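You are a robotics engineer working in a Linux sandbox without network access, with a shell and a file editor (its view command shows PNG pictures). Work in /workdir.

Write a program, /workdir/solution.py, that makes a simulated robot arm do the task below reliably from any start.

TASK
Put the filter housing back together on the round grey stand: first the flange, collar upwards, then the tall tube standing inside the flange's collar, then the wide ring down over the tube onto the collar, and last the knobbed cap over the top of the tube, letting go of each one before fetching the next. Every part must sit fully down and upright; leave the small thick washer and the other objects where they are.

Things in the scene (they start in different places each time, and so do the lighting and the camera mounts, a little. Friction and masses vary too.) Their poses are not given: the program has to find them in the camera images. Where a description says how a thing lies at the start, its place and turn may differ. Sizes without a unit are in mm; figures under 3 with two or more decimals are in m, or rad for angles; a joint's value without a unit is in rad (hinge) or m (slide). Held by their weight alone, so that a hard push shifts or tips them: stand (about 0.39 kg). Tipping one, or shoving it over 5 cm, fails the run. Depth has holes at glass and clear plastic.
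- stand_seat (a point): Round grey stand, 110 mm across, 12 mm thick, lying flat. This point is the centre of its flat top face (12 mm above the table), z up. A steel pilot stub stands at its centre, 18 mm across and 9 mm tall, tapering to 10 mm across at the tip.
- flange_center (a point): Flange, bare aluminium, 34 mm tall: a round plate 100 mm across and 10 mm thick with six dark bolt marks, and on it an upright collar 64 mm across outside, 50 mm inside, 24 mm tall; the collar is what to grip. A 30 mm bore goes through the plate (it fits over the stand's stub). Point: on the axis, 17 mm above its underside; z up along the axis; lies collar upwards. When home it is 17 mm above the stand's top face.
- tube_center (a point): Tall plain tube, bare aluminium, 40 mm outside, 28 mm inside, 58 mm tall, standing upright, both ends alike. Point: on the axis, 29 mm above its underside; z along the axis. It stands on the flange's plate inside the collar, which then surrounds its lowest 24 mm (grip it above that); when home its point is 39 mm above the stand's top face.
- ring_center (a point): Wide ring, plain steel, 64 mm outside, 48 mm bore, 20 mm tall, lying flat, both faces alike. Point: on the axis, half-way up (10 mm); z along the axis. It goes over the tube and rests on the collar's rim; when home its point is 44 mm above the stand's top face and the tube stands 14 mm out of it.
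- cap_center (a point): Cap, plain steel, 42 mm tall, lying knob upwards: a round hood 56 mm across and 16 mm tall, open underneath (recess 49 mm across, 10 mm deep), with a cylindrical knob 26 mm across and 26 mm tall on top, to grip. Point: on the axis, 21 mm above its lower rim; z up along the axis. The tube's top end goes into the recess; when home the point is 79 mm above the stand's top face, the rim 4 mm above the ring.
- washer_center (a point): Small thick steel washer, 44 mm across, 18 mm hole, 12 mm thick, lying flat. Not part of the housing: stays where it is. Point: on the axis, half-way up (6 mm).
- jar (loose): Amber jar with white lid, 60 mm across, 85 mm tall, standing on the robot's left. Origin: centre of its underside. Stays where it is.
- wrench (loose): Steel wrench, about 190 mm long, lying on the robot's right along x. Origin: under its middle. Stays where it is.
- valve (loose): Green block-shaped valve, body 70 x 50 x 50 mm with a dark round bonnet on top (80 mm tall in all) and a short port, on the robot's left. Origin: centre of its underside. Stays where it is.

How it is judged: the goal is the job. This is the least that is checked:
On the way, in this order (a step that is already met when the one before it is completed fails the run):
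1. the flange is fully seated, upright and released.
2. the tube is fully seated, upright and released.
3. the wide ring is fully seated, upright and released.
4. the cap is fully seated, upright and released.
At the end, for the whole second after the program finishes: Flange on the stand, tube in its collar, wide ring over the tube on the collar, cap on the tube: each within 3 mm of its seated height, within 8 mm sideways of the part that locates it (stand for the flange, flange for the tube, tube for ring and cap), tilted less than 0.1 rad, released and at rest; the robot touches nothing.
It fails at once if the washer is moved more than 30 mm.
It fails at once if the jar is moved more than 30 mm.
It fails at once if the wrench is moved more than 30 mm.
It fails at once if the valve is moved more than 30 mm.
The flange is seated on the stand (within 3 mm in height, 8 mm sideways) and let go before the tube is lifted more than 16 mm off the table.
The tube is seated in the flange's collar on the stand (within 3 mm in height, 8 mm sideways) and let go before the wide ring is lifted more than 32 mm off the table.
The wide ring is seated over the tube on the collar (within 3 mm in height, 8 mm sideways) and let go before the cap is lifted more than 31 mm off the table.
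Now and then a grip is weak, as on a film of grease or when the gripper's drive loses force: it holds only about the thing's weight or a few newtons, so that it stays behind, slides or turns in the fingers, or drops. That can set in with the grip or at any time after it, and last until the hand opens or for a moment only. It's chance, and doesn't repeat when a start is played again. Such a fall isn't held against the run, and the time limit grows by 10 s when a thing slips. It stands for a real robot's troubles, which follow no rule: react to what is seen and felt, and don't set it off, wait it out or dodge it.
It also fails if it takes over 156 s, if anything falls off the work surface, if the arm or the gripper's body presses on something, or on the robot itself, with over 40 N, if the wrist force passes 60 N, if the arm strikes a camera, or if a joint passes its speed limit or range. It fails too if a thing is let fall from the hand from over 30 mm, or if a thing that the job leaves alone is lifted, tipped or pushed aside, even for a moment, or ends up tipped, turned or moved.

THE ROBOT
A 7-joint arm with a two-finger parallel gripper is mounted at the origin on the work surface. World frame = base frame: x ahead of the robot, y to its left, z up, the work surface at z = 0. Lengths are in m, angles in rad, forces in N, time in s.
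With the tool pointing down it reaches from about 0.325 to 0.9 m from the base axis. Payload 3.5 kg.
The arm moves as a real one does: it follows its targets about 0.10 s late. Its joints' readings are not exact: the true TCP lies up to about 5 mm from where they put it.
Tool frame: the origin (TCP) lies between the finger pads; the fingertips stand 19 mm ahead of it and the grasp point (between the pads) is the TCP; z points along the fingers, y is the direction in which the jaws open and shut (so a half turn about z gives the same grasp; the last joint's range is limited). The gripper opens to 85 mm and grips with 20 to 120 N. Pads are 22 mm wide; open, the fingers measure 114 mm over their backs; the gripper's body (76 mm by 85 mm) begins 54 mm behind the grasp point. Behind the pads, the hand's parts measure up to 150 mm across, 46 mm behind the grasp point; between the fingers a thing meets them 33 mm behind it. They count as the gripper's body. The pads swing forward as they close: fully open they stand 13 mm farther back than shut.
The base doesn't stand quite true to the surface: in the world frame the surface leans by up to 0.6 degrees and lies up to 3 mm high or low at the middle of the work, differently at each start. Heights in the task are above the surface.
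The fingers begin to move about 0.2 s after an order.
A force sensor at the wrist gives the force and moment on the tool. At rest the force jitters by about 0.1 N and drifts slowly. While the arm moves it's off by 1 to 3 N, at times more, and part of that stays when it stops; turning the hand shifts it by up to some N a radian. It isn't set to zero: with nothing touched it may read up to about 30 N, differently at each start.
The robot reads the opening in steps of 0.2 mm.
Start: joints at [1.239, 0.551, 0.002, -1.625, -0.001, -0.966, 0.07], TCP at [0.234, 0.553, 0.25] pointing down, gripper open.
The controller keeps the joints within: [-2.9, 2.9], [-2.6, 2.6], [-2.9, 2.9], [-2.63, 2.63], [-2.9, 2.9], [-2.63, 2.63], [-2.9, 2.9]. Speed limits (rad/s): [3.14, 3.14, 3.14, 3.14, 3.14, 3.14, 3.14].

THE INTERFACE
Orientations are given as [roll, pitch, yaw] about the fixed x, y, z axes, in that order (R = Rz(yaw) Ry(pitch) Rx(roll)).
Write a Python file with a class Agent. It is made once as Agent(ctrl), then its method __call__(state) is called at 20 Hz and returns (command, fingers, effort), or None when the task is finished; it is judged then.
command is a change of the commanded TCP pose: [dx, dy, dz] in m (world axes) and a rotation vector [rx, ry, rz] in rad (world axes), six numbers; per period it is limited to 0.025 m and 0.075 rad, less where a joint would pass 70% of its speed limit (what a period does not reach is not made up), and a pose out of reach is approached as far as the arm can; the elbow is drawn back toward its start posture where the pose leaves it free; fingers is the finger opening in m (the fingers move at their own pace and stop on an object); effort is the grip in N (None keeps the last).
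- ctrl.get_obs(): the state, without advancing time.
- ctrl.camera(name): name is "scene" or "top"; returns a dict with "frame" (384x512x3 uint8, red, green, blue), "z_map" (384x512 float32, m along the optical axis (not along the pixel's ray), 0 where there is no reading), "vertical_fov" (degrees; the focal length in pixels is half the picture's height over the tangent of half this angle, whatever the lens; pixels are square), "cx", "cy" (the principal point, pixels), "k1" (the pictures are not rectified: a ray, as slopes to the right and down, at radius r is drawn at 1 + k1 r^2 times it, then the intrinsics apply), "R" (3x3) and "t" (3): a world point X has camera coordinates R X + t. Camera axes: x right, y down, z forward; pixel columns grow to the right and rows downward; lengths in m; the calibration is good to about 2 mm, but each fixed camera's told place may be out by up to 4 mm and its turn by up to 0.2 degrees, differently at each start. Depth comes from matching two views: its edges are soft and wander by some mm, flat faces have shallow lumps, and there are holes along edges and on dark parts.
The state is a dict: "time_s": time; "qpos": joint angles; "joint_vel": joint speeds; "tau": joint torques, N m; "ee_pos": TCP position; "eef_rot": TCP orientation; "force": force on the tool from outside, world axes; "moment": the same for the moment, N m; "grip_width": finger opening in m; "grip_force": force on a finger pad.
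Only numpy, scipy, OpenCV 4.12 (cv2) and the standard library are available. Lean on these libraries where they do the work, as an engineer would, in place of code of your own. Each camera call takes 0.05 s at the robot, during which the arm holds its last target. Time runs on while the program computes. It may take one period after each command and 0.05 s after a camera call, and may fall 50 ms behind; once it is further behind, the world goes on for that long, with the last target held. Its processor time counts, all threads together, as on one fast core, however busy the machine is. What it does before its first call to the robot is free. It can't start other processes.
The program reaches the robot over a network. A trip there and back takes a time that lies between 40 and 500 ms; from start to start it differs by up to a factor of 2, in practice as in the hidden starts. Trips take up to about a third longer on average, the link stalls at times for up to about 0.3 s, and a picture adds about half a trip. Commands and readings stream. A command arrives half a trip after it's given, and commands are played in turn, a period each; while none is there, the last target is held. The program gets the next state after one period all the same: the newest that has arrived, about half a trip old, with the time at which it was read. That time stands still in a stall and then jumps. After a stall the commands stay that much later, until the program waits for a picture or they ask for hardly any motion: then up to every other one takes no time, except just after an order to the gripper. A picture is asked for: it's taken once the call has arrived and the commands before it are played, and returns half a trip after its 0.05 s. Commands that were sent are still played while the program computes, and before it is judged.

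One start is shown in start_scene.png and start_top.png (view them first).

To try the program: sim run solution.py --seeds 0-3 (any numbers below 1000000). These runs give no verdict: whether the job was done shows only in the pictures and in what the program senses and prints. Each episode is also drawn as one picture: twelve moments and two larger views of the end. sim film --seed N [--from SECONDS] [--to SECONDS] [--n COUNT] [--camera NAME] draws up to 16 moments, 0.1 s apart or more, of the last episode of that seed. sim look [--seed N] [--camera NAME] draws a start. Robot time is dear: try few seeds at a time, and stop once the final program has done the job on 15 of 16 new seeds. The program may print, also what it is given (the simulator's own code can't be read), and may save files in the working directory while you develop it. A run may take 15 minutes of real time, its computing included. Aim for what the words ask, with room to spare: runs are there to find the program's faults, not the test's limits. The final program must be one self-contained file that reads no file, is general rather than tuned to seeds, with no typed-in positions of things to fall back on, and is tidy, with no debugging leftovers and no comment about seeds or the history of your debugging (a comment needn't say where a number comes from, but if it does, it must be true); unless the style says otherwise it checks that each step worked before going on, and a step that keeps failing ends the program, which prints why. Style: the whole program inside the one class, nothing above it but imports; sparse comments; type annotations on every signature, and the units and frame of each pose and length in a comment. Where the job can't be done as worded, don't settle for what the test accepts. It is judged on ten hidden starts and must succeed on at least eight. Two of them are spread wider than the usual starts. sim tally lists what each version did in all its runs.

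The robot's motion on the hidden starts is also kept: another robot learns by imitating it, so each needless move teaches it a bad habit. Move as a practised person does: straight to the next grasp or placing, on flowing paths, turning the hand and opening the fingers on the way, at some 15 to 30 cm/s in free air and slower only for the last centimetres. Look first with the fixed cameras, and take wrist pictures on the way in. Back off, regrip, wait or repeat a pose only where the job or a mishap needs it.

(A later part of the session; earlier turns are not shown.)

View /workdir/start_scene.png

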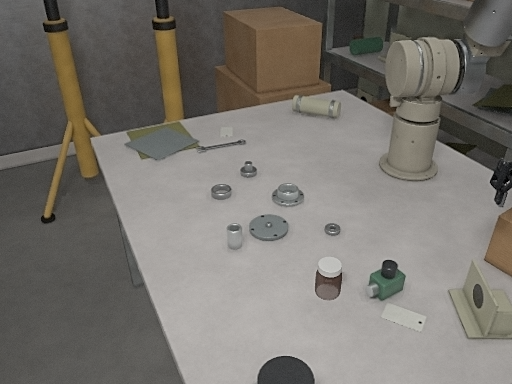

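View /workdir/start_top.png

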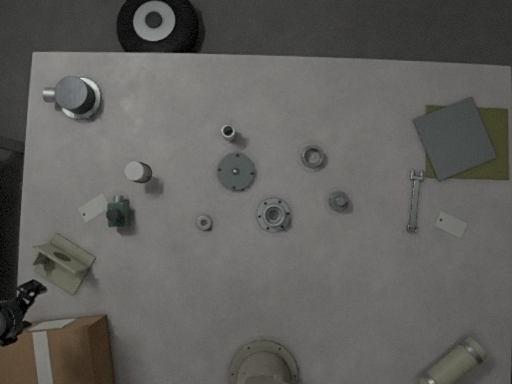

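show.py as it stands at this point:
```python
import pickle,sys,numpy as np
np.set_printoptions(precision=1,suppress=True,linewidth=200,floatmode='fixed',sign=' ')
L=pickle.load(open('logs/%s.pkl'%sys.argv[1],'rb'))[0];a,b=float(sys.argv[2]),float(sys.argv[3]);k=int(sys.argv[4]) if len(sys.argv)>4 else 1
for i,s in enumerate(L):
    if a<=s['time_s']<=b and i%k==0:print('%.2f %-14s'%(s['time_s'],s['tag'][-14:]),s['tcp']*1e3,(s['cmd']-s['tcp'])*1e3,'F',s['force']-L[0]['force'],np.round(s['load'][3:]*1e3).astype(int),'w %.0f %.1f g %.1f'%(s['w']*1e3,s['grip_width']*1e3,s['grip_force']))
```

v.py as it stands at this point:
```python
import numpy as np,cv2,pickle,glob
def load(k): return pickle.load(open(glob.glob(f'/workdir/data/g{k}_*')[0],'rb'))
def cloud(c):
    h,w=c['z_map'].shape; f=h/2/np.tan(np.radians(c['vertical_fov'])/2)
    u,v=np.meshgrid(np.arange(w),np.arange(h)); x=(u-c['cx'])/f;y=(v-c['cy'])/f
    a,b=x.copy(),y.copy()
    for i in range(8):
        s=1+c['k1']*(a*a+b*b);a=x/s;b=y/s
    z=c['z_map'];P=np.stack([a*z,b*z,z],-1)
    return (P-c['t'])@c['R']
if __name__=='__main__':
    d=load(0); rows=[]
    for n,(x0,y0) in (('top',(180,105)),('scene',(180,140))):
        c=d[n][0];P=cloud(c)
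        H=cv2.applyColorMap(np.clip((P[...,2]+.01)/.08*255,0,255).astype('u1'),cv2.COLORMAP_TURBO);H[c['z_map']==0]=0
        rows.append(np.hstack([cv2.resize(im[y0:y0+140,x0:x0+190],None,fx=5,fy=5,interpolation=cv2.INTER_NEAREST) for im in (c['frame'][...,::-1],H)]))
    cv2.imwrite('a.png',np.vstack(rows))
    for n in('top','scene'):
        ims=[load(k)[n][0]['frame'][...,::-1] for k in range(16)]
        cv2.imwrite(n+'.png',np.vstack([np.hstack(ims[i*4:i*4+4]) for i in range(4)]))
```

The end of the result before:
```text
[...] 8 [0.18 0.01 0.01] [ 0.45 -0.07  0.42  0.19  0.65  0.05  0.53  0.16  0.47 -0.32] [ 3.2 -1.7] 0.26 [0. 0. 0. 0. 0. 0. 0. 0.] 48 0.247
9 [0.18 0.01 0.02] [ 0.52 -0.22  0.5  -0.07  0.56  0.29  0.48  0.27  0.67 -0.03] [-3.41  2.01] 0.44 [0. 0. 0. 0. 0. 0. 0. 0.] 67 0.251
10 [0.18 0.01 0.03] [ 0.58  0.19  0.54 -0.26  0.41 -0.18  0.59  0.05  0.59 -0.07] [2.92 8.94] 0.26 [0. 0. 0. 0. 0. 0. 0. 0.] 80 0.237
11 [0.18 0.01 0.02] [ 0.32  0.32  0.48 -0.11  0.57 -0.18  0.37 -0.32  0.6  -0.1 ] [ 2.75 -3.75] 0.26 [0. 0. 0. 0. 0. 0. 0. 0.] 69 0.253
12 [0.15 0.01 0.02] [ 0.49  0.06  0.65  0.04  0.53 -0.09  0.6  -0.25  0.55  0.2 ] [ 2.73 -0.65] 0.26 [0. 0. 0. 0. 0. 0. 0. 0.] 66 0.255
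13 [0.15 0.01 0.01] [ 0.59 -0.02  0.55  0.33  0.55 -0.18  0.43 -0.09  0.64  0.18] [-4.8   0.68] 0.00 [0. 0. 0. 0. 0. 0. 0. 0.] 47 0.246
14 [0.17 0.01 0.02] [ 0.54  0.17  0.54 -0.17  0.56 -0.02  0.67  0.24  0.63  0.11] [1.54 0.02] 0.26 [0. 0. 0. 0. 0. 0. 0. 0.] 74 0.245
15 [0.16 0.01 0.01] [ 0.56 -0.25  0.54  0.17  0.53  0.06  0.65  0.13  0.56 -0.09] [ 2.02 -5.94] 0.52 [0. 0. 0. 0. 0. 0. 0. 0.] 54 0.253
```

```bash
cd /workdir; cat solution.py dev_tail.py > dev.py; time sim run dev.py --seeds 1-4
```

```text
seed 1: ran (31.89 s, 0.12 s of it while the program computed)
  peaks (forces smoothed over 0.04 s; joint_speed as a share of its limit): {'wrist_N': 27.74, 'joint_speed': 0.21}
  printed:
    LOG 6619
       seat err -0.1 pick yaw 0.26
    6.2 release flange bias [0. 0.] yaw 0.26
    check flange top nan [0. 0.] [0. 0. 0. 0. 0.]
    check flange scene 0.051089142099753716 [-1.951  1.537] [ 0.     0.     0.     0.023 -0.033]
       seat err -2.0 pick yaw 0.26
    14.3 release tube bias [-0.356  1.33 ] yaw 0.26
    check tube top 0.1209683958837268 [ 0.308 -0.477] [-0.     0.    -0.     0.003 -0.002]
       seat err -2.0 pick yaw 0.26
    22.6 release ring bias [-0.264  0.987] yaw 0.26
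    check ring top nan [0. 0.] [0. 0. 0. 0. 0.]
    check ring scene 0.14493790450342348 [-1.276  2.878] [-0.     0.     0.     0.06   0.011]
       seat err -0.8 pick yaw 0.26
    28.9 release cap bias [-0.419  1.562] yaw 0.26
    check cap top nan [0. 0.] [0. 0. 0. 0. 0.]
    check cap scene 0.08288730579318927 [-2.718  0.945] [ 0.    -0.    -0.     0.022 -0.043]
    the housing is assembled
seed 2: ran (30.37 s, 0.11 s of it while the program computed)
  peaks (forces smoothed over 0.04 s; joint_speed as a share of its limit): {'wrist_N': 30.31, 'joint_speed': 0.2}
  printed:
    LOG 4109
       seat err 0.1 pick yaw 0.26
    7.3 release flange bias [0. 0.] yaw 0.26
    check flange top 0.1250713420311118 [-0.23  -0.457] [ 0.    -0.     0.    -0.036 -0.007]
       seat err 0.3 pick yaw 0.26
    14.6 release tube bias [ 0.085 -0.318] yaw 0.26
    check tube top 0.1415180031968645 [-1.495  0.511] [ 0.001 -0.    -0.002  0.    -0.026]
       seat err 0.3 pick yaw 0.26
    21.6 release ring bias [-0.02   0.076] yaw 0.26
    check ring top nan [0. 0.] [0. 0. 0. 0. 0.]
    check ring scene 0.22070089724530936 [ 2.924 -2.396] [-0.    -0.    -0.001 -0.048 -0.062]
       seat err 0.5 pick yaw 0.26
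    27.3 release cap bias [ 0.093 -0.348] yaw 0.26
    check cap top nan [0. 0.] [0. 0. 0. 0. 0.]
    check cap scene 0.16233470256946367 [1.259 0.469] [ 0.    -0.    -0.001  0.024  0.008]
    the housing is assembled
seed 3: ran (30.14 s, 0.11 s of it while the program computed)
  peaks (forces smoothed over 0.04 s; joint_speed as a share of its limit): {'wrist_N': 39.11, 'joint_speed': 0.23}
  printed:
    LOG 0567
       seat err 0.0 pick yaw 0.26
    7.5 release flange bias [0. 0.] yaw 0.26
    check flange top nan [0. 0.] [0. 0. 0. 0. 0.]
    check flange scene 0.06898096716877208 [ 2.662 -4.523] [-0.001 -0.001 -0.001 -0.036  0.024]
       seat err 0.4 pick yaw 0.26
    13.4 release tube bias [ 0.906 -3.382] yaw 0.26
    check tube top 0.2474542496999265 [ 0.498 -1.265] [-0.  0. -0. -0. -0.]
       seat err -0.4 pick yaw 0.26
    19.9 release ring bias [ 1.136 -4.241] yaw 0.26
    check ring top 0.30293770650343155 [0.317 0.069] [-0.001  0.001 -0.002  0.109  0.074]
       seat err -0.6 pick yaw 0.26
    27.1 release cap bias [ 1.138 -4.247] yaw 0.26
    check cap top nan [0. 0.] [0. 0. 0. 0. 0.]
    check cap scene 0.15434067638526205 [-2.474  0.934] [-0.    -0.    -0.    -0.     0.001]
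    the housing is assembled
seed 4: ran (22.92 s, 0.12 s of it while the program computed)
  peaks (forces smoothed over 0.04 s; joint_speed as a share of its limit): {'wrist_N': 19.4, 'joint_speed': 0.22}
  printed:
    LOG 4933
       seat err 0.3 pick yaw 0.26
    7.5 release flange bias [0. 0.] yaw 0.26
    check flange top 0.0724300006877734 [-2.438 -2.625] [-0.    -0.     0.    -0.012  0.011]
       seat err 0.4 pick yaw 0.26
    13.6 release tube bias [ 0.425 -1.586] yaw 0.26
    check tube top 0.16112531190163687 [1.044 1.759] [ 0.001 -0.001 -0.002 -0.013 -0.031]
    17.2 s: the ring slipped out of the fingers
    stopped: no recovery yet
seed 1 drawn, picture: /workdir/pics/film_21_1.png
seed 2 drawn, picture: /workdir/pics/film_21_2.png
seed 3 drawn, picture: /workdir/pics/film_21_3.png
seed 4 drawn, picture: /workdir/pics/film_21_4.png
4 run

real	0m50.756s
user	0m0.031s
sys	0m0.010s
```

```bash
cd /workdir; python3 show.py 4933 15.2 18; echo; python3 show.py 0567 3.8 14.4 2; python3 show.py 4109 0 4.5 6; python3 - <<'E'
import pickle,numpy as np
for i in('6619','4109','0567'):
    L=pickle.load(open(f'/workdir/logs/{i}.pkl','rb'))[0];F=np.array([np.linalg.norm(s['load'][:3]) for s in L]);
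    print(i,[(round(L[k]['time_s'],1),L[k]['tag'],round(F[k])) for k in range(1,len(L)-1) if F[k]>15 and F[k]>=F[k-1] and F[k]>F[k+1]])
E
```

View /workdir/pics/film_21_4.png

View /workdir/pics/film_21_1.png

```text
15.21 reach.follow   [ 584.9 -163.4  120.0] [ -2.4  72.0 -21.6] F [ 0.5  0.9 -0.1] [ 4  0  2] w 85 85.0 g 0.0
15.24 reach.follow   [ 584.8 -154.3  118.1] [ -2.4  76.0 -24.5] F [ 0.2  0.1  0.3] [ 0 -1 -1] w 85 85.0 g 0.0
15.29 reach.follow   [ 584.8 -140.6  115.4] [ -2.5  75.2 -26.8] F [-0.2  1.0  1.1] [  2  10   2] w 85 85.0 g 0.0
15.35 reach.follow   [ 585.0 -124.9  111.7] [ -2.7  71.5 -28.6] F [ 0.4 -0.2 -0.2] [-4  1 -1] w 85 85.0 g 0.0
15.40 reach.follow   [ 584.9 -111.4  107.9] [ -2.7  68.9 -30.5] F [ 0.6 -0.0  0.1] [ 4 -2 -6] w 85 85.0 g 0.0
15.45 reach.follow   [584.8 -98.1 103.7] [ -2.6  64.7 -32.3] F [-0.4  1.3  0.9] [ 1  3 -1] w 85 85.0 g 0.0
15.49 reach.follow   [584.7 -87.0  99.9] [ -2.6  60.8 -34.8] F [-0.2  1.7  0.3] [-3  0 -1] w 85 85.0 g 0.0
15.55 reach.follow   [584.6 -71.7  94.2] [ -2.6  50.5 -35.7] F [-0.4  0.6 -0.2] [-1  1 -2] w 85 85.0 g 0.0
15.60 reach.follow   [584.5 -59.0  88.9] [ -2.5  40.8 -37.2] F [ 0.1  1.9  0.4] [ 24   0   6] w 85 85.0 g 0.0
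15.65 reach.follow   [584.5 -47.1  83.4] [ -2.5  30.4 -38.2] F [-0.3  1.8 -0.1] [38 -4  2] w 85 85.0 g 0.0
15.71 reach.follow   [584.5 -34.9  76.5] [ -2.5  18.8 -37.3] F [-0.3  0.9  0.3] [ 55   4   2] w 85 85.0 g 0.0
15.75 reach.follow   [584.5 -27.8  71.3] [ -2.5  11.8 -37.4] F [-1.1  1.4 -0.1] [ 69   1   2] w 85 85.0 g 0.0
15.78 reach.follow   [584.5 -23.3  67.0] [ -2.5   7.3 -37.7] F [-0.3  1.8  0.1] [ 82   0   2] w 85 85.0 g 0.0
15.84 reach.follow   [584.4 -18.2  58.9] [ -2.4   2.3 -33.6] F [-0.6  2.1 -0.2] [74 -7  2] w 85 85.0 g 0.0
15.88 reach.follow   [584.0 -16.6  52.8] [ -2.0   0.6 -30.6] F [ 0.1  1.1  0.3] [51 -9  6] w 85 85.0 g 0.0
15.95 reach.follow   [583.3 -16.3  43.5] [ -1.3   0.3 -23.2] F [-0.1  1.0 -1.1] [ 25   1   2] w 85 85.0 g 0.0
15.98 reach.follow   [583.0 -16.7  39.2] [ -0.9   0.8 -20.1] F [-0.5  0.6 -0.7] [ 3 -4  5] w 85 85.0 g 0.0
15.98 reach.follow   [583.0 -16.7  39.2] [ -0.9   0.8 -20.6] F [-0.5  0.6 -0.7] [ 3 -4  5] w 85 85.0 g 0.0
16.10 reach.follow   [582.6 -17.6  27.7] [-0.6  1.7 -9.2] F [-0.3  0.8 -0.5] [ 5 -2 -1] w 85 85.0 g 0.0
16.15 grip           [582.6 -17.9  24.2] [-0.6  1.9 -5.7] F [-0.3  0.8 -0.2] [-10  -1  -1] w 48 85.0 g 0.0
16.19 grip           [582.6 -17.9  22.0] [-0.6  1.9 -3.4] F [-0.7  0.9 -0.5] [-12  -3  -3] w 48 85.0 g 0.0
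16.43 grip           [583.4 -16.9  19.4] [-1.4  1.0 -0.8] F [-0.3  0.9  0.2] [ -7 -10   1] w 48 85.0 g 0.0
16.48 grip           [583.4 -16.9  19.3] [-1.4  0.9 -0.7] F [-0.4  0.9  0.1] [ 2  0  0] w 48 80.6 g 0.0
16.52 grip           [583.3 -16.8  19.2] [-1.3  0.9 -0.7] F [-0.3  0.8  0.1] [ -8   2 -10] w 48 73.9 g 0.0
16.57 grip           [583.2 -16.6  19.2] [-1.2  0.7 -0.7] F [-0.8  2.3  0.9] [297  94  -2] w 48 67.0 g 0.5
16.61 grip           [583.3 -16.7  19.4] [-1.3  0.7 -0.9] F [-1.9  3.4 17.6] [ 552  120    0] w 48 63.2 g 19.4
16.68 .insert.follow [583.8 -16.6  19.5] [-1.8  0.7 -1.0] F [-0.7  3.0 14.5] [273 -48  22] w 48 62.8 g 25.5
16.73 .insert.follow [583.9 -16.6  19.6] [-1.8  0.7  0.0] F [ 0.3  1.6  4.6] [-116 -177   10] w 48 62.8 g 24.6
16.77 .insert.follow [583.9 -16.6  19.6] [-1.9  0.6  2.3] F [-0.7  2.0  8.1] [-82  10   9] w 48 62.8 g 25.0
16.82 .insert.follow [583.3 -16.6  19.2] [-1.3  0.2  6.2] F [-0.7  1.4  1.7] [-179  -40  -52] w 48 61.7 g 24.1
16.87 .insert.follow [583.3 -16.5  19.0] [-1.3 -1.1 11.2] F [ 0.4  0.9 -0.7] [-134  -45   -9] w 48 62.1 g 10.9
16.93 .insert.follow [582.9 -16.3  19.6] [-0.9 -3.7 16.5] F [ 0.1  1.0 -0.9] [-68  25  -9] w 48 62.1 g 9.3
16.98 .insert.follow [582.6 -16.3  20.7] [-0.5 -8.0 22.1] F [-0.1  0.7 -1.3] [-21  20   0] w 48 62.1 g 8.7
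17.02 .insert.follow [582.3 -16.4  23.3] [ -0.1 -14.1  26.6] F [ 0.5  1.3 -1.2] [18 15 -1] w 48 62.1 g 7.6
17.07 .insert.follow [582.2 -16.6  26.6] [  0.0 -22.1  30.4] F [ 0.2  1.7 -1.0] [ 58  23  10] w 48 62.1 g 6.0
17.13 .insert.follow [582.1 -18.4  33.8] [  0.3 -30.3  29.9] F [-0.6  1.8 -0.9] [ 114   25    5] w 48 61.7 g 4.1
17.18 brake          [582.2 -21.2  39.4] [  0.3 -34.0  28.7] F [-0.6  2.1 -0.5] [ 47  23   5] w 48 56.3 g 0.0
17.23 brake          [582.7 -26.5  46.9] [ -0.2 -32.9  24.1] F [-0.1  1.5  0.1] [ 57   6   4] w 48 49.1 g 0.0
17.27 brake          [583.4 -34.0  54.6] [ -0.9 -28.2  18.2] F [-0.0  1.2  0.3] [ 50   0   5] w 48 47.9 g 0.0
17.32 brake          [584.0 -43.4  62.0] [ -1.5 -20.6  12.0] F [ 0.4  2.5  1.3] [ 26  11   0] w 48 47.9 g 0.0
17.37 brake          [584.4 -51.9  67.4] [ -1.9 -13.3   7.5] F [-0.3 -0.1  1.6] [-77  -4   6] w 48 47.9 g 0.0
17.43 brake          [584.5 -61.0  72.5] [-2.0 -5.0  2.8] F [-0.1 -1.0  0.8] [-148    4    3] w 48 47.9 g 0.0
17.48 dwell          [584.2 -64.4  74.6] [-1.6 -1.5  0.8] F [ 0.1 -0.3  0.4] [-87  10   5] w 85 47.9 g 0.0
17.53 dwell          [583.8 -65.5  75.3] [-1.2 -0.4  0.0] F [-0.3  1.1  0.3] [-33   6   3] w 85 47.9 g 0.0
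17.57 dwell          [583.5 -65.7  75.4] [-1.0 -0.2 -0.0] F [-0.0  1.2  0.1] [-11   9   1] w 85 47.9 g 0.0
17.62 dwell          [583.3 -65.9  75.4] [-0.7 -0.0 -0.1] F [-0.3  1.0 -0.1] [-9  9  6] w 85 47.9 g 0.0
17.68 dwell          [583.2 -66.2  75.5] [-0.7  0.3 -0.2] F [ 0.0  0.9  0.1] [-21   4   4] w 85 47.9 g 0.0
17.73 dwell          [583.3 -66.1  75.6] [-0.7  0.2 -0.2] F [-0.0  1.1  0.0] [-13   6   2] w 85 47.9 g 0.0
17.78 dwell          [583.3 -65.9  75.5] [-0.7 -0.0 -0.2] F [-0.1  1.2 -0.0] [-4  5  2] w 85 49.5 g 0.0
17.82 dwell          [583.3 -66.1  75.6] [-0.7  0.1 -0.2] F [-0.2  1.0  0.2] [-11   5   5] w 85 55.0 g 0.0
17.88 dwell          [583.3 -66.2  75.7] [-0.8  0.3 -0.4] F [-0.3  0.9 -0.1] [-26  12   3] w 85 62.3 g 0.0
17.93 dwell          [583.4 -66.1  75.8] [-0.9  0.2 -0.5] F [-0.2  1.2  0.0] [-13   7   6] w 85 69.3 g 0.0
17.98 follow         [583.5 -66.0  76.0] [-1.4  0.8 -0.3] F [-0.1  1.2 -0.1] [11 -5  1] w 85 76.2 g 0.0

3.81 reach.follow   [617.3 -58.4  87.2] [ 12.6 -18.7 -36.0] F [ 1.3 -0.3  0.1] [-46 -27   0] w 85 85.0 g 0.0
3.89 reach.follow   [624.1 -70.5  78.1] [  5.9  -6.8 -37.0] F [ 0.2 -1.1  0.0] [-74 -32   5] w 85 85.0 g 0.0
4.00 reach.follow   [628.8 -77.2  64.3] [  1.2  -0.1 -30.6] F [ 0.6 -1.6  0.3] [-49 -28   5] w 85 85.0 g 0.0
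4.11 reach.follow   [629.9 -77.1  50.5] [  0.1  -0.1 -20.2] F [-0.0 -0.4 -0.3] [  1  24   6] w 85 85.0 g 0.0
4.21 reach.follow   [630.9 -76.5  40.8] [ -0.9  -0.8 -11.2] F [ 0.9 -0.1 -0.3] [ 7  0  4] w 85 85.0 g 0.0
4.31 grip           [630.8 -76.6  33.7] [-0.7 -0.7 -4.2] F [ 0.2 -0.5 -0.4] [ 0  1  1] w 48 85.0 g 0.0
4.39 grip           [630.7 -76.9  30.7] [-0.7 -0.3 -1.2] F [-0.2 -0.5 -0.4] [-3  3  5] w 48 85.0 g 0.0
4.50 grip           [631.2 -77.4  30.1] [-1.1  0.1 -0.6] F [-0.1 -0.3  0.1] [-2 -8  7] w 48 85.0 g 0.0
4.58 grip           [631.1 -77.5  29.8] [-1.1  0.3 -0.3] F [-0.1 -0.3 -0.1] [ 1 -1  5] w 48 85.0 g 0.0
4.71 grip           [631.1 -77.6  29.8] [-1.0  0.4 -0.3] F [ 0.2 -0.1  1.0] [ 173   18    7] w 48 72.8 g 0.6
4.82 grip           [631.7 -77.7  30.5] [-1.7  0.5 -1.0] F [ 0.6 -0.1 -2.0] [ 23 -91   3] w 48 63.8 g 24.8
4.90 .insert.follow [631.6 -77.8  30.4] [-1.6  0.5  1.3] F [ 0.1  0.1  2.3] [ 69 -62  -3] w 48 63.8 g 25.2
5.01 .insert.follow [631.6 -77.8  30.4] [-2.1  0.6  6.9] F [ 0.0  0.5  6.4] [ 67  20   1] w 48 63.8 g 25.5
5.11 .insert.follow [631.6 -77.8  30.4] [-6.0  1.4 17.2] F [ 0.6  0.1  4.1] [-32 -75   1] w 48 63.8 g 25.3
5.21 .insert.follow [630.4 -77.6  30.7] [-15.4   3.4  29.2] F [-0.2 -0.6 -4.2] [-218   28    1] w 48 63.8 g 25.1
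5.32 .insert.follow [628.6 -77.3  36.6] [-31.9   6.9  34.5] F [ 0.7 -0.8 -4.1] [-34   0   4] w 48 63.8 g 25.1
5.40 .insert.follow [626.2 -77.0  45.8] [-53.0  11.4  33.3] F [ 1.2 -0.4 -3.4] [-43 -53   3] w 48 63.8 g 25.1
5.51 .insert.follow [615.3 -74.9  60.4] [-67.4  14.5  23.9] F [ 0.9 -0.6 -3.8] [ -5 -14   1] w 48 63.8 g 25.1
5.59 .insert.follow [600.8 -71.8  70.5] [-78.7  16.7  15.9] F [ 1.2 -0.5 -3.1] [ 4 -5  0] w 48 63.8 g 25.1
5.71 .insert.follow [574.1 -66.2  81.0] [-77.2  16.2   4.5] F [-0.4  0.6 -1.5] [21 66 -3] w 48 63.8 g 25.1
5.81 .insert.follow [548.8 -60.8  86.5] [-73.5  15.3  -5.7] F [-0.1 -0.2 -3.1] [  8  40   0] w 48 63.8 g 25.1
5.89 .insert.follow [527.7 -56.4  88.7] [-65.7  13.6 -16.0] F [-0.6  0.5 -2.6] [-3  5  3] w 48 63.8 g 25.1
6.01 .insert.follow [498.6 -50.3  88.0] [-41.6   8.5 -22.6] F [-1.3 -0.5 -3.6] [ 20  57   4] w 48 63.8 g 25.1
6.11 .insert.follow [477.4 -45.8  83.5] [-22.5   4.4 -23.8] F [-0.6 -0.3 -2.3] [  38  110    1] w 48 63.8 g 25.1
6.22 .insert.follow [463.0 -44.0  75.6] [ -8.8   2.7 -20.1] F [-2.1 -0.4 -3.3] [  1 164  -1] w 48 63.8 g 25.1
6.32 .insert.follow [459.1 -42.8  67.8] [ -5.1   1.6 -14.8] F [-0.6 -0.3 -3.5] [-8 36  2] w 48 63.8 g 25.1
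6.39 .insert.follow [457.9 -41.7  62.2] [ -4.0   0.5 -10.4] F [ 0.2  0.3 -4.0] [32 -6 -3] w 48 63.8 g 25.1
6.50 .insert.follow [456.1 -41.7  56.1] [-2.3  0.5 -5.7] F [-0.2 -0.4 -3.6] [-4  7  0] w 48 63.8 g 25.1
6.59 .insert.follow [455.4 -41.7  53.3] [-1.6  0.5 -4.2] F [-0.0 -0.2 -3.3] [  2  12   0] w 48 63.8 g 25.1
6.69 .insert.follow [455.5 -41.8  52.0] [-1.7  0.6 -4.0] F [-0.0 -0.1 -3.4] [-3 -7  0] w 48 63.8 g 25.1
6.81 .insert.follow [455.3 -41.7  50.5] [-1.6  0.5 -3.9] F [ 0.1 -0.3 -3.3] [ 0  7  0] w 48 63.8 g 25.1
6.89 .insert.follow [455.1 -41.7  49.3] [-1.3  0.5 -4.1] F [ 0.0 -0.4 -3.7] [ 1  3  0] w 48 63.8 g 25.1
7.01 .insert.follow [454.9 -41.7  47.8] [-1.1  0.5 -3.8] F [ 0.2 -0.4 -3.4] [-3  1  6] w 48 63.8 g 25.1
7.10 .insert.follow [454.9 -41.7  46.6] [-1.2  0.5 -3.5] F [ 0.2 -0.3 -3.3] [-6 -6 -1] w 48 63.8 g 25.1
7.19 .insert.follow [454.8 -41.6  45.2] [-1.0  0.5 -3.2] F [-0.0 -0.4 -3.4] [-1 -1 -2] w 48 63.8 g 25.1
7.30 .insert.follow [454.7 -41.6  43.8] [-0.9  0.5 -2.7] F [ 0.0 -0.4 -3.5] [ 1 -5  1] w 48 63.8 g 25.1
7.41 .insert.follow [454.7 -41.7  42.7] [-1.0  0.5 -2.7] F [-0.0 -0.3 -3.6] [-2 -7  2] w 48 63.8 g 25.1
7.48 elease.release [454.8 -41.7  42.4] [-1.0  0.5 -0.3] F [-0.9  1.1  6.8] [ 373  156   13] w 82 63.8 g 25.8
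7.60 elease.release [454.8 -41.7  42.2] [-1.0  0.5 -0.1] F [-2.8  3.1 22.0] [ 783  507   12] w 82 63.8 g 26.9
7.71 elease.release [454.8 -41.7  42.1] [-1.0  0.6 -0.0] F [-3.8  3.6 29.0] [ 907  698   16] w 82 63.8 g 27.5
7.82 elease.release [454.8 -41.7  42.3] [-1.0  0.5 -0.2] F [-2.5  1.5 13.8] [ 450  462   18] w 82 63.8 g 26.3
7.90 reach.follow   [454.9 -41.7  41.7] [-1.1  0.5  2.1] F [-0.2 -0.3 -0.3] [-508 -504  -16] w 82 74.1 g 0.0
8.00 reach.follow   [455.1 -41.6  41.9] [-1.4  0.4  7.7] F [ 0.3 -0.2 -0.1] [ -1 -58   1] w 82 81.7 g 0.0
8.11 reach.follow   [455.0 -41.7  41.9] [-1.2  0.4 18.9] F [ 0.5 -0.6  0.2] [-17 -24   1] w 82 81.7 g 0.0
8.21 reach.follow   [453.7 -41.4  42.7] [ 1.0 -2.2 32.9] F [-0.6 -0.6 -1.1] [ 7  1 -4] w 82 81.7 g 0.0
8.31 reach.follow   [453.1 -41.5  48.2] [  4.9 -10.3  41.8] F [-0.3 -0.3 -0.6] [ 4 -1 -1] w 68 81.7 g 0.0
8.41 reach.follow   [453.7 -41.7  59.6] [ 10.7 -26.1  41.9] F [-0.2 -0.9 -0.5] [ 2 -3  0] w 68 81.7 g 0.0
8.52 reach.follow   [455.6 -44.0  76.4] [ 17.6 -46.2  33.4] F [ 0.7 -0.3  0.4] [15 10 -1] w 68 81.7 g 0.0
8.60 reach.follow   [458.7 -49.4  89.1] [ 24.4 -65.7  25.8] F [-0.1  0.9  0.6] [63  8 -2] w 68 81.7 g 0.0
8.71 reach.follow   [465.6 -65.6 102.5] [ 27.6 -74.9  14.5] F [ 0.1  0.8 -0.4] [ 4  0 -1] w 68 77.4 g 0.0
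8.81 reach.follow   [474.0 -88.7 111.2] [ 29.3 -77.2   4.8] F [-0.5 -0.6  0.8] [-54  -9   4] w 68 68.0 g 0.0
8.88 reach.follow   [ 481.2 -107.4  115.5] [ 31.5 -82.2  -3.6] F [ 0.1 -1.0 -0.3] [-22  -2   1] w 68 68.0 g 0.0
9.01 reach.follow   [ 493.8 -139.4  119.1] [ 26.2 -68.5 -14.9] F [ 0.8 -0.8 -0.3] [-9 -2  2] w 68 68.0 g 0.0
9.10 reach.follow   [ 502.9 -162.8  118.5] [ 21.2 -55.5 -25.2] F [ 1.2 -0.1 -0.0] [-4 -5  2] w 68 68.0 g 0.0
9.22 reach.follow   [ 513.7 -190.8  113.6] [ 11.8 -31.1 -33.3] F [ 0.2 -0.4  0.4] [-41 -16   8] w 68 68.0 g 0.0
9.31 reach.follow   [ 520.2 -208.1  106.4] [  5.5 -14.2 -38.0] F [-0.2 -2.3  0.8] [-66 -38   3] w 68 68.0 g 0.0
9.41 reach.follow   [ 523.9 -218.7   94.9] [  1.8  -3.6 -36.0] F [-0.4 -1.4  0.5] [-67 -20  -2] w 68 68.0 g 0.0
9.52 reach.follow   [ 525.5 -221.7   79.8] [  0.2  -0.6 -27.0] F [ 0.2 -1.1  0.1] [-19 -18   2] w 68 68.0 g 0.0
9.62 reach.follow   [ 526.5 -221.6   67.5] [ -0.7  -0.7 -17.0] F [ 0.0 -0.5 -0.2] [ -4 -27  -3] w 68 68.0 g 0.0
9.71 reach.follow   [ 526.6 -221.5   58.9] [-0.9 -0.8 -8.8] F [-0.3 -0.5 -0.4] [ -3 -12   3] w 68 68.0 g 0.0
9.81 grip           [ 526.4 -221.8   52.7] [-0.7 -0.5 -2.5] F [-0.0 -0.3 -0.6] [ 2 -4 -5] w 24 68.0 g 0.0
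10.41 .insert.follow [ 527.3 -222.9   50.5] [-1.5  0.6  0.2] F [-0.6  0.0  3.2] [  64  140    0] w 24 39.5 g 22.7
10.53 .insert.follow [ 527.2 -223.0   50.5] [-1.5  0.7  3.5] F [-0.1  0.1  4.4] [37 -6 -4] w 24 39.5 g 22.8
10.62 .insert.follow [ 527.2 -223.0   50.5] [-2.1  2.4 11.8] F [-0.3  0.5  5.8] [ 78 -23   4] w 24 39.5 g 22.9
10.72 .insert.follow [ 526.9 -222.8   50.6] [-4.4  8.7 24.4] F [ 0.9 -0.5 -2.0] [-145  -72   -5] w 24 39.5 g 22.4
10.82 .insert.follow [ 525.3 -222.1   54.1] [-8.1 21.8 34.8] F [-0.4 -0.0 -2.2] [-73   0   4] w 24 39.5 g 22.4
10.93 .insert.follow [ 524.8 -219.8   64.2] [-15.5  39.6  37.1] F [ 0.1 -1.0 -1.9] [-34 -19   1] w 24 39.5 g 22.4
11.01 .insert.follow [ 522.8 -213.9   76.2] [-22.5  57.0  35.2] F [ 0.5 -0.9 -1.4] [-13   8   1] w 24 39.5 g 22.4
11.08 .insert.follow [ 519.9 -204.8   86.7] [-29.3  72.4  32.4] F [ 0.2 -0.3 -1.9] [23 -5  0] w 24 39.5 g 22.4
11.23 .insert.follow [ 508.8 -176.0  104.5] [-28.0  68.7  19.5] F [-0.1 -0.3 -0.1] [ 33   0   0] w 24 39.5 g 22.4
11.31 .insert.follow [ 502.4 -158.5  112.1] [-31.1  75.8  13.5] F [-0.5  1.6 -1.4] [ 169   71    0] w 24 39.5 g 22.4
11.43 .insert.follow [ 492.2 -133.8  120.2] [-29.1  71.8   2.7] F [-0.0 -1.0 -1.1] [-5 16  0] w 24 39.5 g 22.4
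11.53 .insert.follow [ 482.0 -106.1  125.7] [-23.8  57.0 -10.0] F [-0.6  0.2 -0.9] [-14  -9   5] w 24 39.5 g 22.4
11.63 .insert.follow [472.7 -81.5 127.6] [-16.2  36.6 -18.6] F [ 0.1 -0.6 -0.8] [45  8 -4] w 24 39.5 g 22.4
11.72 .insert.follow [465.5 -62.2 125.5] [ -9.6  18.9 -21.7] F [-0.1  1.1 -1.0] [ 81  24   6] w 24 39.5 g 22.4
11.81 .insert.follow [461.0 -50.1 120.5] [ -5.2   7.2 -20.5] F [-1.3  1.3 -1.7] [ 115   45    2] w 24 39.5 g 22.4
11.93 .insert.follow [458.1 -45.4 111.0] [ -2.4   2.8 -13.0] F [ 0.1  0.0 -1.4] [ 22   7   0] w 24 39.5 g 22.4
12.03 .insert.follow [456.9 -44.9 104.3] [-1.3  2.4 -7.5] F [ 0.0 -0.6 -1.9] [-11  -2   1] w 24 39.5 g 22.4
12.12 .insert.follow [456.6 -43.9 100.3] [-1.1  1.5 -4.6] F [ 0.1 -0.0 -1.2] [ 10 -17   6] w 24 39.5 g 22.4
12.23 .insert.follow [456.6 -43.5  97.8] [-1.0  1.1 -3.4] F [-0.2 -0.6 -1.3] [ 0 -9  3] w 24 39.5 g 22.4
12.32 .insert.follow [456.8 -43.4  97.0] [-1.2  1.0 -3.8] F [-0.0 -0.3 -1.3] [-2 -7 -1] w 24 39.5 g 22.4
12.43 .insert.follow [456.8 -43.2  95.8] [-1.3  0.8 -3.9] F [ 0.1 -0.5 -1.4] [  1 -14   0] w 24 39.5 g 22.4
12.52 .insert.follow [456.7 -43.0  94.6] [-1.2  0.7 -3.7] F [-0.0 -0.5 -1.3] [  1 -14  -1] w 24 39.5 g 22.4
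12.63 .insert.follow [456.6 -42.9  93.0] [-1.1  0.6 -4.3] F [ 0.1 -0.4 -1.4] [  3 -15  -4] w 24 39.5 g 22.4
12.71 .insert.follow [456.5 -42.9  92.0] [-1.0  0.6 -9.1] F [ 0.1 -0.1 -1.4] [  3 -12   3] w 24 39.5 g 22.4
12.82 .insert.follow [456.5 -42.8  90.8] [ -1.0   0.5 -12.8] F [-0.1 -0.4 -1.3] [-1 -7  2] w 24 39.5 g 22.4
12.93 .insert.follow [457.1 -42.8  88.4] [ -1.5   0.5 -13.6] F [ 0.4  0.0 -1.0] [  0 -18   6] w 24 39.5 g 22.4
12.99 .insert.follow [457.1 -42.8  85.3] [ -1.6   0.5 -11.6] F [ 0.4 -0.2 -1.0] [ -2 -21  -3] w 24 39.5 g 22.4
13.10 .insert.follow [456.2 -42.7  78.7] [-0.6  0.4 -6.0] F [-0.1 -0.4 -1.7] [ 2 -7 -2] w 24 39.5 g 22.4
13.22 .insert.follow [455.9 -42.8  74.1] [-0.4  0.5 -2.4] F [-0.2 -0.4 -1.6] [ -7 -16  -1] w 24 39.5 g 22.4
13.33 .insert.follow [456.3 -42.8  73.2] [-0.8  0.5 -2.4] F [-0.2 -0.4 -1.2] [  3 -12   5] w 24 39.5 g 22.4
13.43 elease.release [456.6 -42.9  72.9] [-1.1  0.6 -0.3] F [-0.9  0.5  6.5] [ 215  198    5] w 58 39.5 g 22.9
13.52 elease.release [456.6 -42.9  72.8] [-1.1  0.6 -0.2] F [-2.6  2.0 18.8] [ 542  475    7] w 58 39.5 g 23.8
13.62 elease.release [456.6 -42.9  72.7] [-1.1  0.6 -0.1] F [-4.5  3.6 31.5] [ 897  823   13] w 58 39.5 g 24.7
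13.72 elease.release [456.6 -42.9  72.8] [-1.1  0.6 -0.2] F [-3.3  1.7 18.8] [ 469  592   14] w 58 39.5 g 23.8
13.82 reach.follow   [456.8 -42.8  72.5] [-1.3  0.5  0.6] F [-0.5 -0.4  0.3] [-574 -595   -9] w 58 44.3 g 0.0
13.92 reach.follow   [456.7 -42.9  72.5] [-1.2  0.6  4.0] F [-0.2 -0.4  0.0] [-192 -266   -5] w 58 56.9 g 0.0
14.03 reach.follow   [456.5 -42.7  72.3] [-1.0  0.5 12.7] F [-0.5 -0.2 -0.2] [-10   8   0] w 58 57.5 g 0.0
14.12 reach.follow   [456.4 -42.6  72.5] [-0.5  0.9 25.8] F [-0.2 -0.2 -0.3] [ -3 -24   4] w 85 57.5 g 0.0
14.22 reach.follow   [454.9 -42.5  75.2] [  3.2   4.5  37.1] F [-0.1 -0.8 -0.8] [-6  3 -1] w 85 57.5 g 0.0
14.33 reach.follow   [455.2 -42.6  84.7] [  9.3  15.0  37.4] F [ 0.2 -0.3 -0.7] [-1 -4  1] w 85 57.5 g 0.0
0.00 reach.follow   [ 233.3  554.0  241.9] [ 0.6 -0.7 -0.2] F [ 0.0  0.0  0.0] [ 0  0  0] w 85 85.4 g 0.0
0.98 reach.follow   [ 236.0  551.6  242.4] [ 24.0 -30.0  -9.4] F [-1.1  1.0  0.9] [ 40  27   0] w 85 85.0 g 0.0
1.28 reach.follow   [ 273.7  507.1  234.0] [ 37.6 -47.6 -21.5] F [-0.2 -1.3 -0.0] [-20 -44   0] w 85 85.0 g 0.0
1.57 reach.follow   [ 322.6  448.5  214.6] [ 39.6 -50.7 -27.8] F [-0.5  0.5  0.2] [  6 -21  -2] w 85 85.0 g 0.0
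1.88 reach.follow   [ 373.2  387.1  188.1] [ 38.7 -49.6 -31.5] F [-0.4 -0.6  0.9] [ 18 -17  -2] w 85 85.0 g 0.0
2.17 reach.follow   [ 422.9  327.0  156.8] [ 37.8 -48.6 -34.9] F [-0.3  0.9 -0.2] [ 7 -7  5] w 85 85.0 g 0.0
2.48 reach.follow   [ 470.6  267.5  121.0] [ 32.0 -40.0 -37.6] F [-1.2 -0.5 -0.1] [ 12 -14   7] w 85 85.0 g 0.0
2.78 reach.follow   [ 509.1  219.7   80.4] [  2.1  -2.6 -35.5] F [-0.0 -0.6 -1.0] [-52 -80  13] w 85 85.0 g 0.0
3.08 reach.follow   [ 512.0  218.3   44.5] [ -0.7  -1.3 -14.8] F [-0.5 -0.1 -0.3] [ 21 -26  10] w 85 85.0 g 0.0
3.37 grip           [ 512.7  217.8   35.4] [-1.4 -0.8 -5.9] F [-0.4 -0.4  0.2] [  5 -37   9] w 48 85.0 g 0.0
3.68 grip           [ 513.4  217.8   35.9] [-2.1 -0.8 -6.3] F [ 0.7 -0.2 -1.0] [  99 -194    1] w 48 63.4 g 24.6
3.98 .insert.follow [ 513.1  217.6   35.9] [-2.1 -5.5 15.8] F [-0.0  0.1 -1.9] [-155 -132   -4] w 48 63.4 g 24.6
4.28 .insert.follow [ 511.6  207.5   58.5] [ -5.2 -53.5  18.2] F [ 0.1  1.7 -2.4] [88 -9  0] w 48 63.4 g 24.9
6619 [(3.5, 'grip', 22), (6.4, 'release.release', 30), (6.6, 'reach.follow', 22), (14.4, 'release.release', 22), (22.7, 'release.release', 23), (29.1, 'release.release', 30)]
4109 [(7.6, 'release.release', 34), (7.8, 'reach.follow', 18), (14.8, 'release.release', 25), (21.8, 'release.release', 32), (22.0, 'reach.follow', 16), (27.6, 'release.release', 28)]
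0567 [(7.7, 'release.release', 34), (7.9, 'reach.follow', 21), (13.7, 'release.release', 34), (13.8, 'reach.follow', 23), (20.1, 'release.release', 44), (20.3, 'reach.follow', 25), (27.3, 'release.release', 35)]
```

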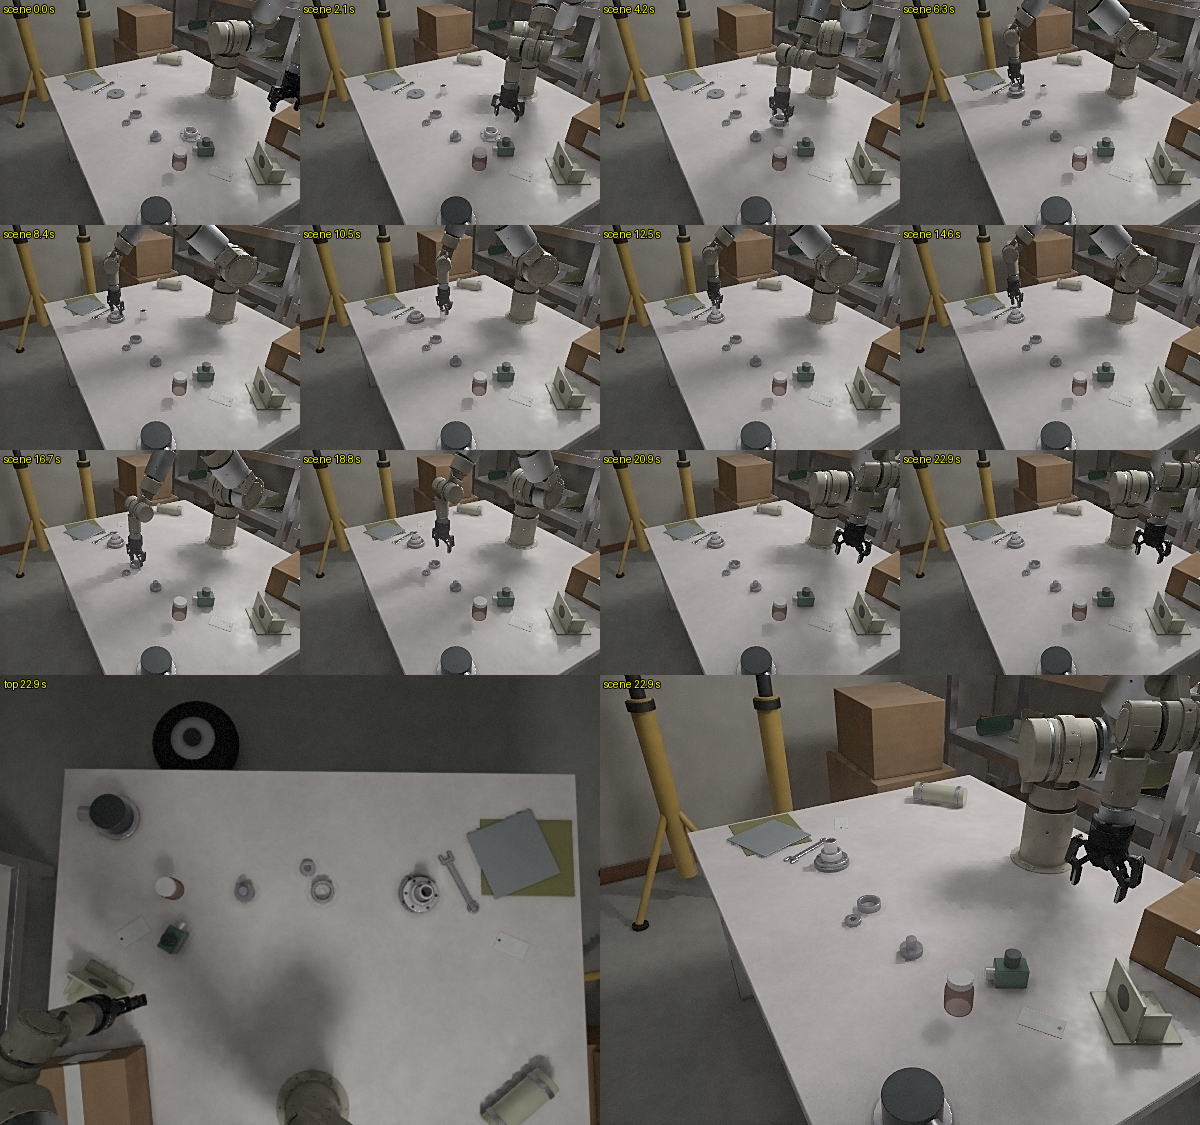

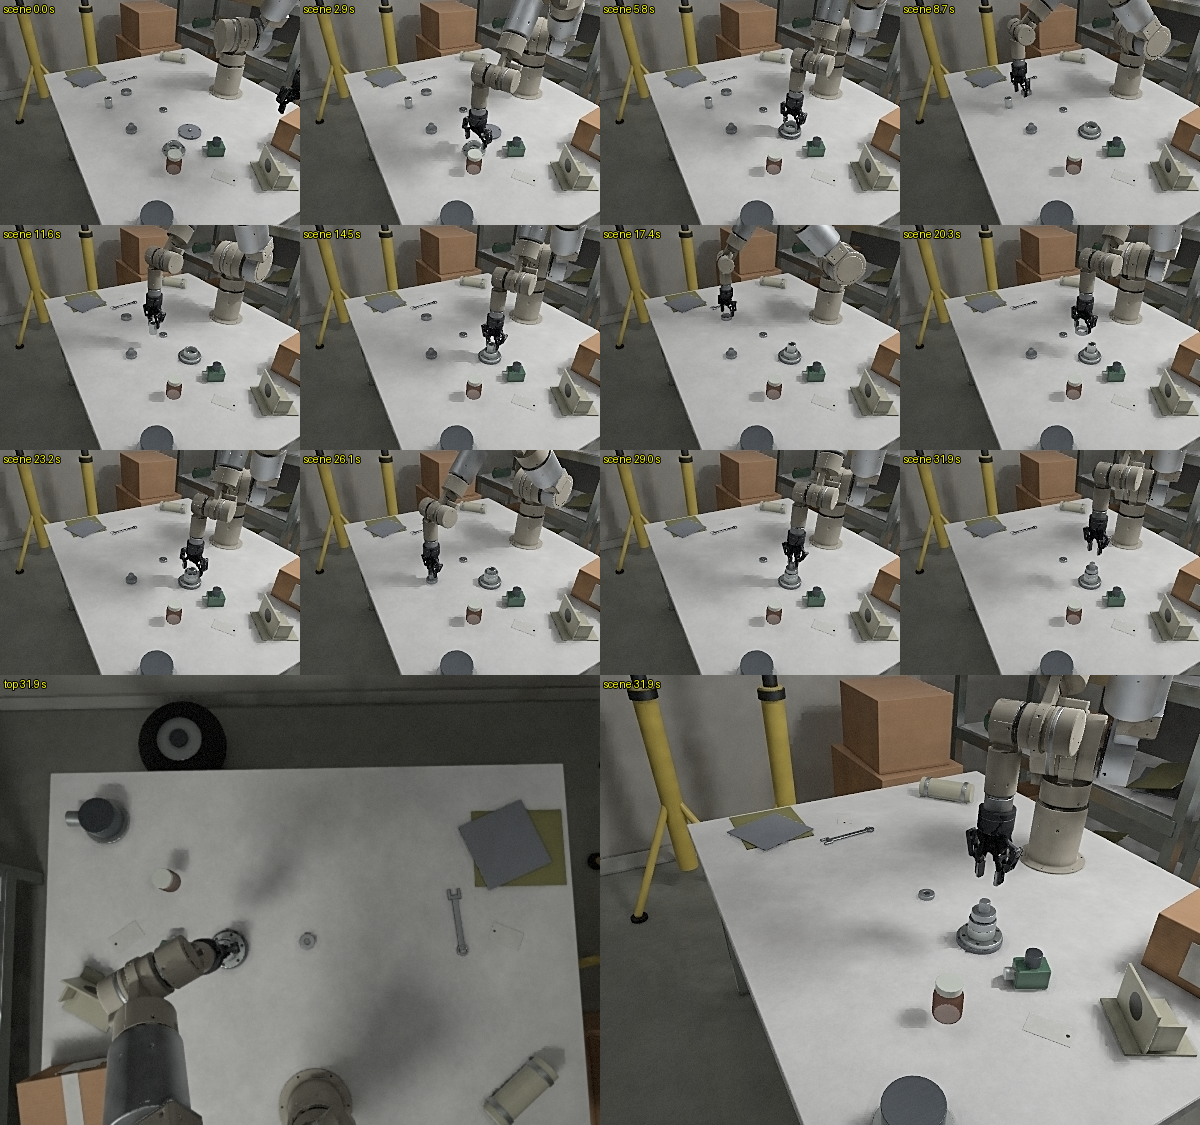

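```bash
cd /workdir; python3 - <<'E'
from v import *
np.set_printoptions(precision=4,suppress=True)
for k in range(16):s=load(k)['st'];print(s['ee_pos'],s['eef_rot'])
E
cat > tail2.py <<'E'
_D=Agent
class Agent(_D):
    GRIP=20.
    def _insert(s,name,target,hang):
        part=s.PARTS[name]
        if name!='flange':
            for off in ([.007,0],[0,-.007]):
                g=np.r_[target+off,part.rim+hang+.004,s.yaw,0]
                yield from s._follow(s._route(g,part.solid[0][1],hang) if off[0] else s._smooth([s.hand,s.hand+[0,0,.006,0,0],g],.03))
                yield from s._dwell(10);s.unloaded=np.median(s.wrenches,0)
                while s._load()[2]<10 and s.hand[2]>g[2]-.008:yield s.hand-[0,0,.0002,0,0]
                yield from s._dwell(8);l=np.mean(s.wrenches,0)-s.unloaded
                print(name,off,'load',l,'z %.1f'%((s._tcp()[2]-hang-part.rim)*1e3),'cp',s._contact_point(hang)*1e3)
            yield from s._follow(s._smooth([s.hand,s.hand+[0,0,.01,0,0]],.03))
        yield from super()._insert(name,target,hang)
        yield from s._dwell(8);z=s._tcp()[2];out=[]
        for i in range(40):
            if s._load()[2]>50 or s._tcp()[2]<z-.002:break
            out.append('%.0f/%.1f'%(s._load()[2],(s._tcp()[2]-z)*1e3));yield s.hand-[0,0,.00015,0,0]
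        print(name,'press',out[::3])
E
cat solution.py dev_tail.py tail2.py > dev.py; sim run dev.py --seeds 5-6
```

```text
[0.2323 0.5524 0.2448] [-3.1404  0.0089  1.1716]
[0.2324 0.5533 0.2501] [-3.1398  0.0001  1.1718]
[0.2326 0.5532 0.2501] [-3.1398  0.      1.1715]
[0.2325 0.5532 0.2501] [-3.1398  0.0001  1.1716]
[0.2315 0.5505 0.2484] [-3.1401  0.0054  1.1718]
[0.2324 0.5533 0.2501] [-3.1398  0.0001  1.1718]
[0.2325 0.5532 0.2501] [-3.1398  0.      1.1717]
[0.2325 0.5532 0.2501] [-3.1398  0.0001  1.1716]
[0.2315 0.5504 0.2484] [-3.1402  0.0054  1.1717]
[0.2324 0.5533 0.2501] [-3.1398  0.0001  1.1717]
[0.2312 0.5497 0.2432] [-3.1408  0.0141  1.1717]
[0.2325 0.5532 0.2501] [-3.1398  0.0001  1.1715]
[0.2326 0.5532 0.2501] [-3.1399  0.0001  1.1715]
[0.2324 0.5533 0.2501] [-3.1397  0.      1.1718]
[0.2325 0.5532 0.2501] [-3.1398 -0.      1.1716]
[0.2326 0.5532 0.2501] [-3.1398  0.0001  1.1715]
seed 5: ran (58.98 s, 0.11 s of it while the program computed)
  peaks (forces smoothed over 0.04 s; joint_speed as a share of its limit): {'wrist_N': 56.58, 'joint_speed': 0.26}
  printed:
    LOG 5521
       seat err -0.3 pick yaw 0.26
    flange press ['41/0.0', '42/-0.0', '43/-0.0', '50/-0.1']
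    7.2 release flange bias [0. 0.] yaw 0.26
    check flange top 0.07727650902752153 [ 1.991 -3.437] [ 0.     0.    -0.     0.009 -0.013]
    tube [0.007, 0] load [-3.839 -0.402 22.863  0.007  0.516 -0.003] z -1.1 cp [14.132  3.667]
    tube [0, -0.007] load [-3.984  0.727 22.012 -0.134  0.684 -0.05 ] z -1.2 cp [  7.33  -13.551]
       seat err -0.7 pick yaw 0.26
    tube press ['44/0.0', '44/-0.0', '46/-0.0']
    24.2 release tube bias [ 0.856 -3.194] yaw 0.26
    check tube top nan [0. 0.] [0. 0. 0. 0. 0.]
    check tube scene 0.06835634093529884 [ 4.028 -1.775] [-0.  0. -0. -0. -0.]
    ring [0.007, 0] load [-2.38  -0.2   18.019  0.217  0.769  0.021] z -1.5 cp [-18.421  14.703]
    ring [0, -0.007] load [-4.173  0.191 22.159  0.566  0.908  0.086] z -1.0 cp [-6.572 24.23 ]
       seat err -0.9 pick yaw 0.26
    ring press ['48/0.0', '48/-0.0']
    40.4 release ring bias [ 1.025 -3.824] yaw 0.26
    check ring top nan [0. 0.] [0. 0. 0. 0. 0.]
    check ring scene 0.07112348472025028 [ 6.3  -0.22] [-0.001  0.001  0.002  0.029  0.101]
    cap [0.007, 0] load [ 0.629 -0.212 11.938  0.11   0.074 -0.001] z -2.1 cp [-14.982  12.359]
    cap [0, -0.007] load [-2.606  0.435 19.903  0.572  0.57   0.045] z -1.1 cp [-2.142 24.238]
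       seat err -0.3 pick yaw 0.26
    cap press ['42/0.0', '42/0.0', '43/-0.0', '48/-0.0']
    55.9 release cap bias [ 1.116 -4.165] yaw 0.26
    check cap top nan [0. 0.] [0. 0. 0. 0. 0.]
    check cap scene 0.13879977906525434 [3.35  1.564] [-0.001 -0.001 -0.    -0.021  0.04 ]
    the housing is assembled
seed 6: ran (50.01 s, 0.18 s of it while the program computed)
  peaks (forces smoothed over 0.04 s; joint_speed as a share of its limit): {'wrist_N': 55.11, 'joint_speed': 0.27}
  printed:
    LOG 7182
       seat err -0.4 pick yaw -0.17
    flange press ['49/0.0']
    8.2 release flange bias [0. 0.] yaw -0.17
    check flange top 0.11667329338408061 [-2.111 -0.596] [ 0.     0.    -0.001  0.03  -0.014]
    tube [0.007, 0] load [ 0.101 -0.12  -0.063 -0.004 -0.002  0.002] z -3.4 cp [-1.626 26.931]
    tube [0, -0.007] load [-1.133  2.865 20.081  0.328  0.438 -0.042] z -1.9 cp [ -9.853 -13.095]
       seat err -1.3 pick yaw -0.17
    tube press ['27/0.0', '27/-0.0', '32/-0.0', '39/-0.1', '45/-0.1', '46/-0.2']
    25.1 release tube bias [-0.143 -0.81 ] yaw -0.17
    check tube top 0.2336599542884397 [-2.741  0.138] [-0.001  0.001 -0.003  0.029  0.01 ]
    ring [0.007, 0] load [-0.057  0.042  0.036 -0.004  0.011  0.004] z -3.6 cp [-6.68   4.948]
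    ring [0, -0.007] load [-1.633  1.968 15.721  0.781  0.184  0.041] z -1.3 cp [ 7.986 26.891]
       seat err -0.9 pick yaw -0.17
    ring press ['28/0.0', '28/-0.0', '33/-0.1', '40/-0.1', '45/-0.2', '48/-0.2']
    41.1 release ring bias [-0.17  -0.965] yaw -0.17
    check ring top 0.47132248897338697 [-1.858 -0.396] [-0.003 -0.    -0.007  0.029  0.204]
    43.4 s: the ring is not home
    stopped: no recovery yet
seed 5 drawn, picture: /workdir/pics/film_23_5.png
seed 6 drawn, picture: /workdir/pics/film_23_6.png
2 run
```

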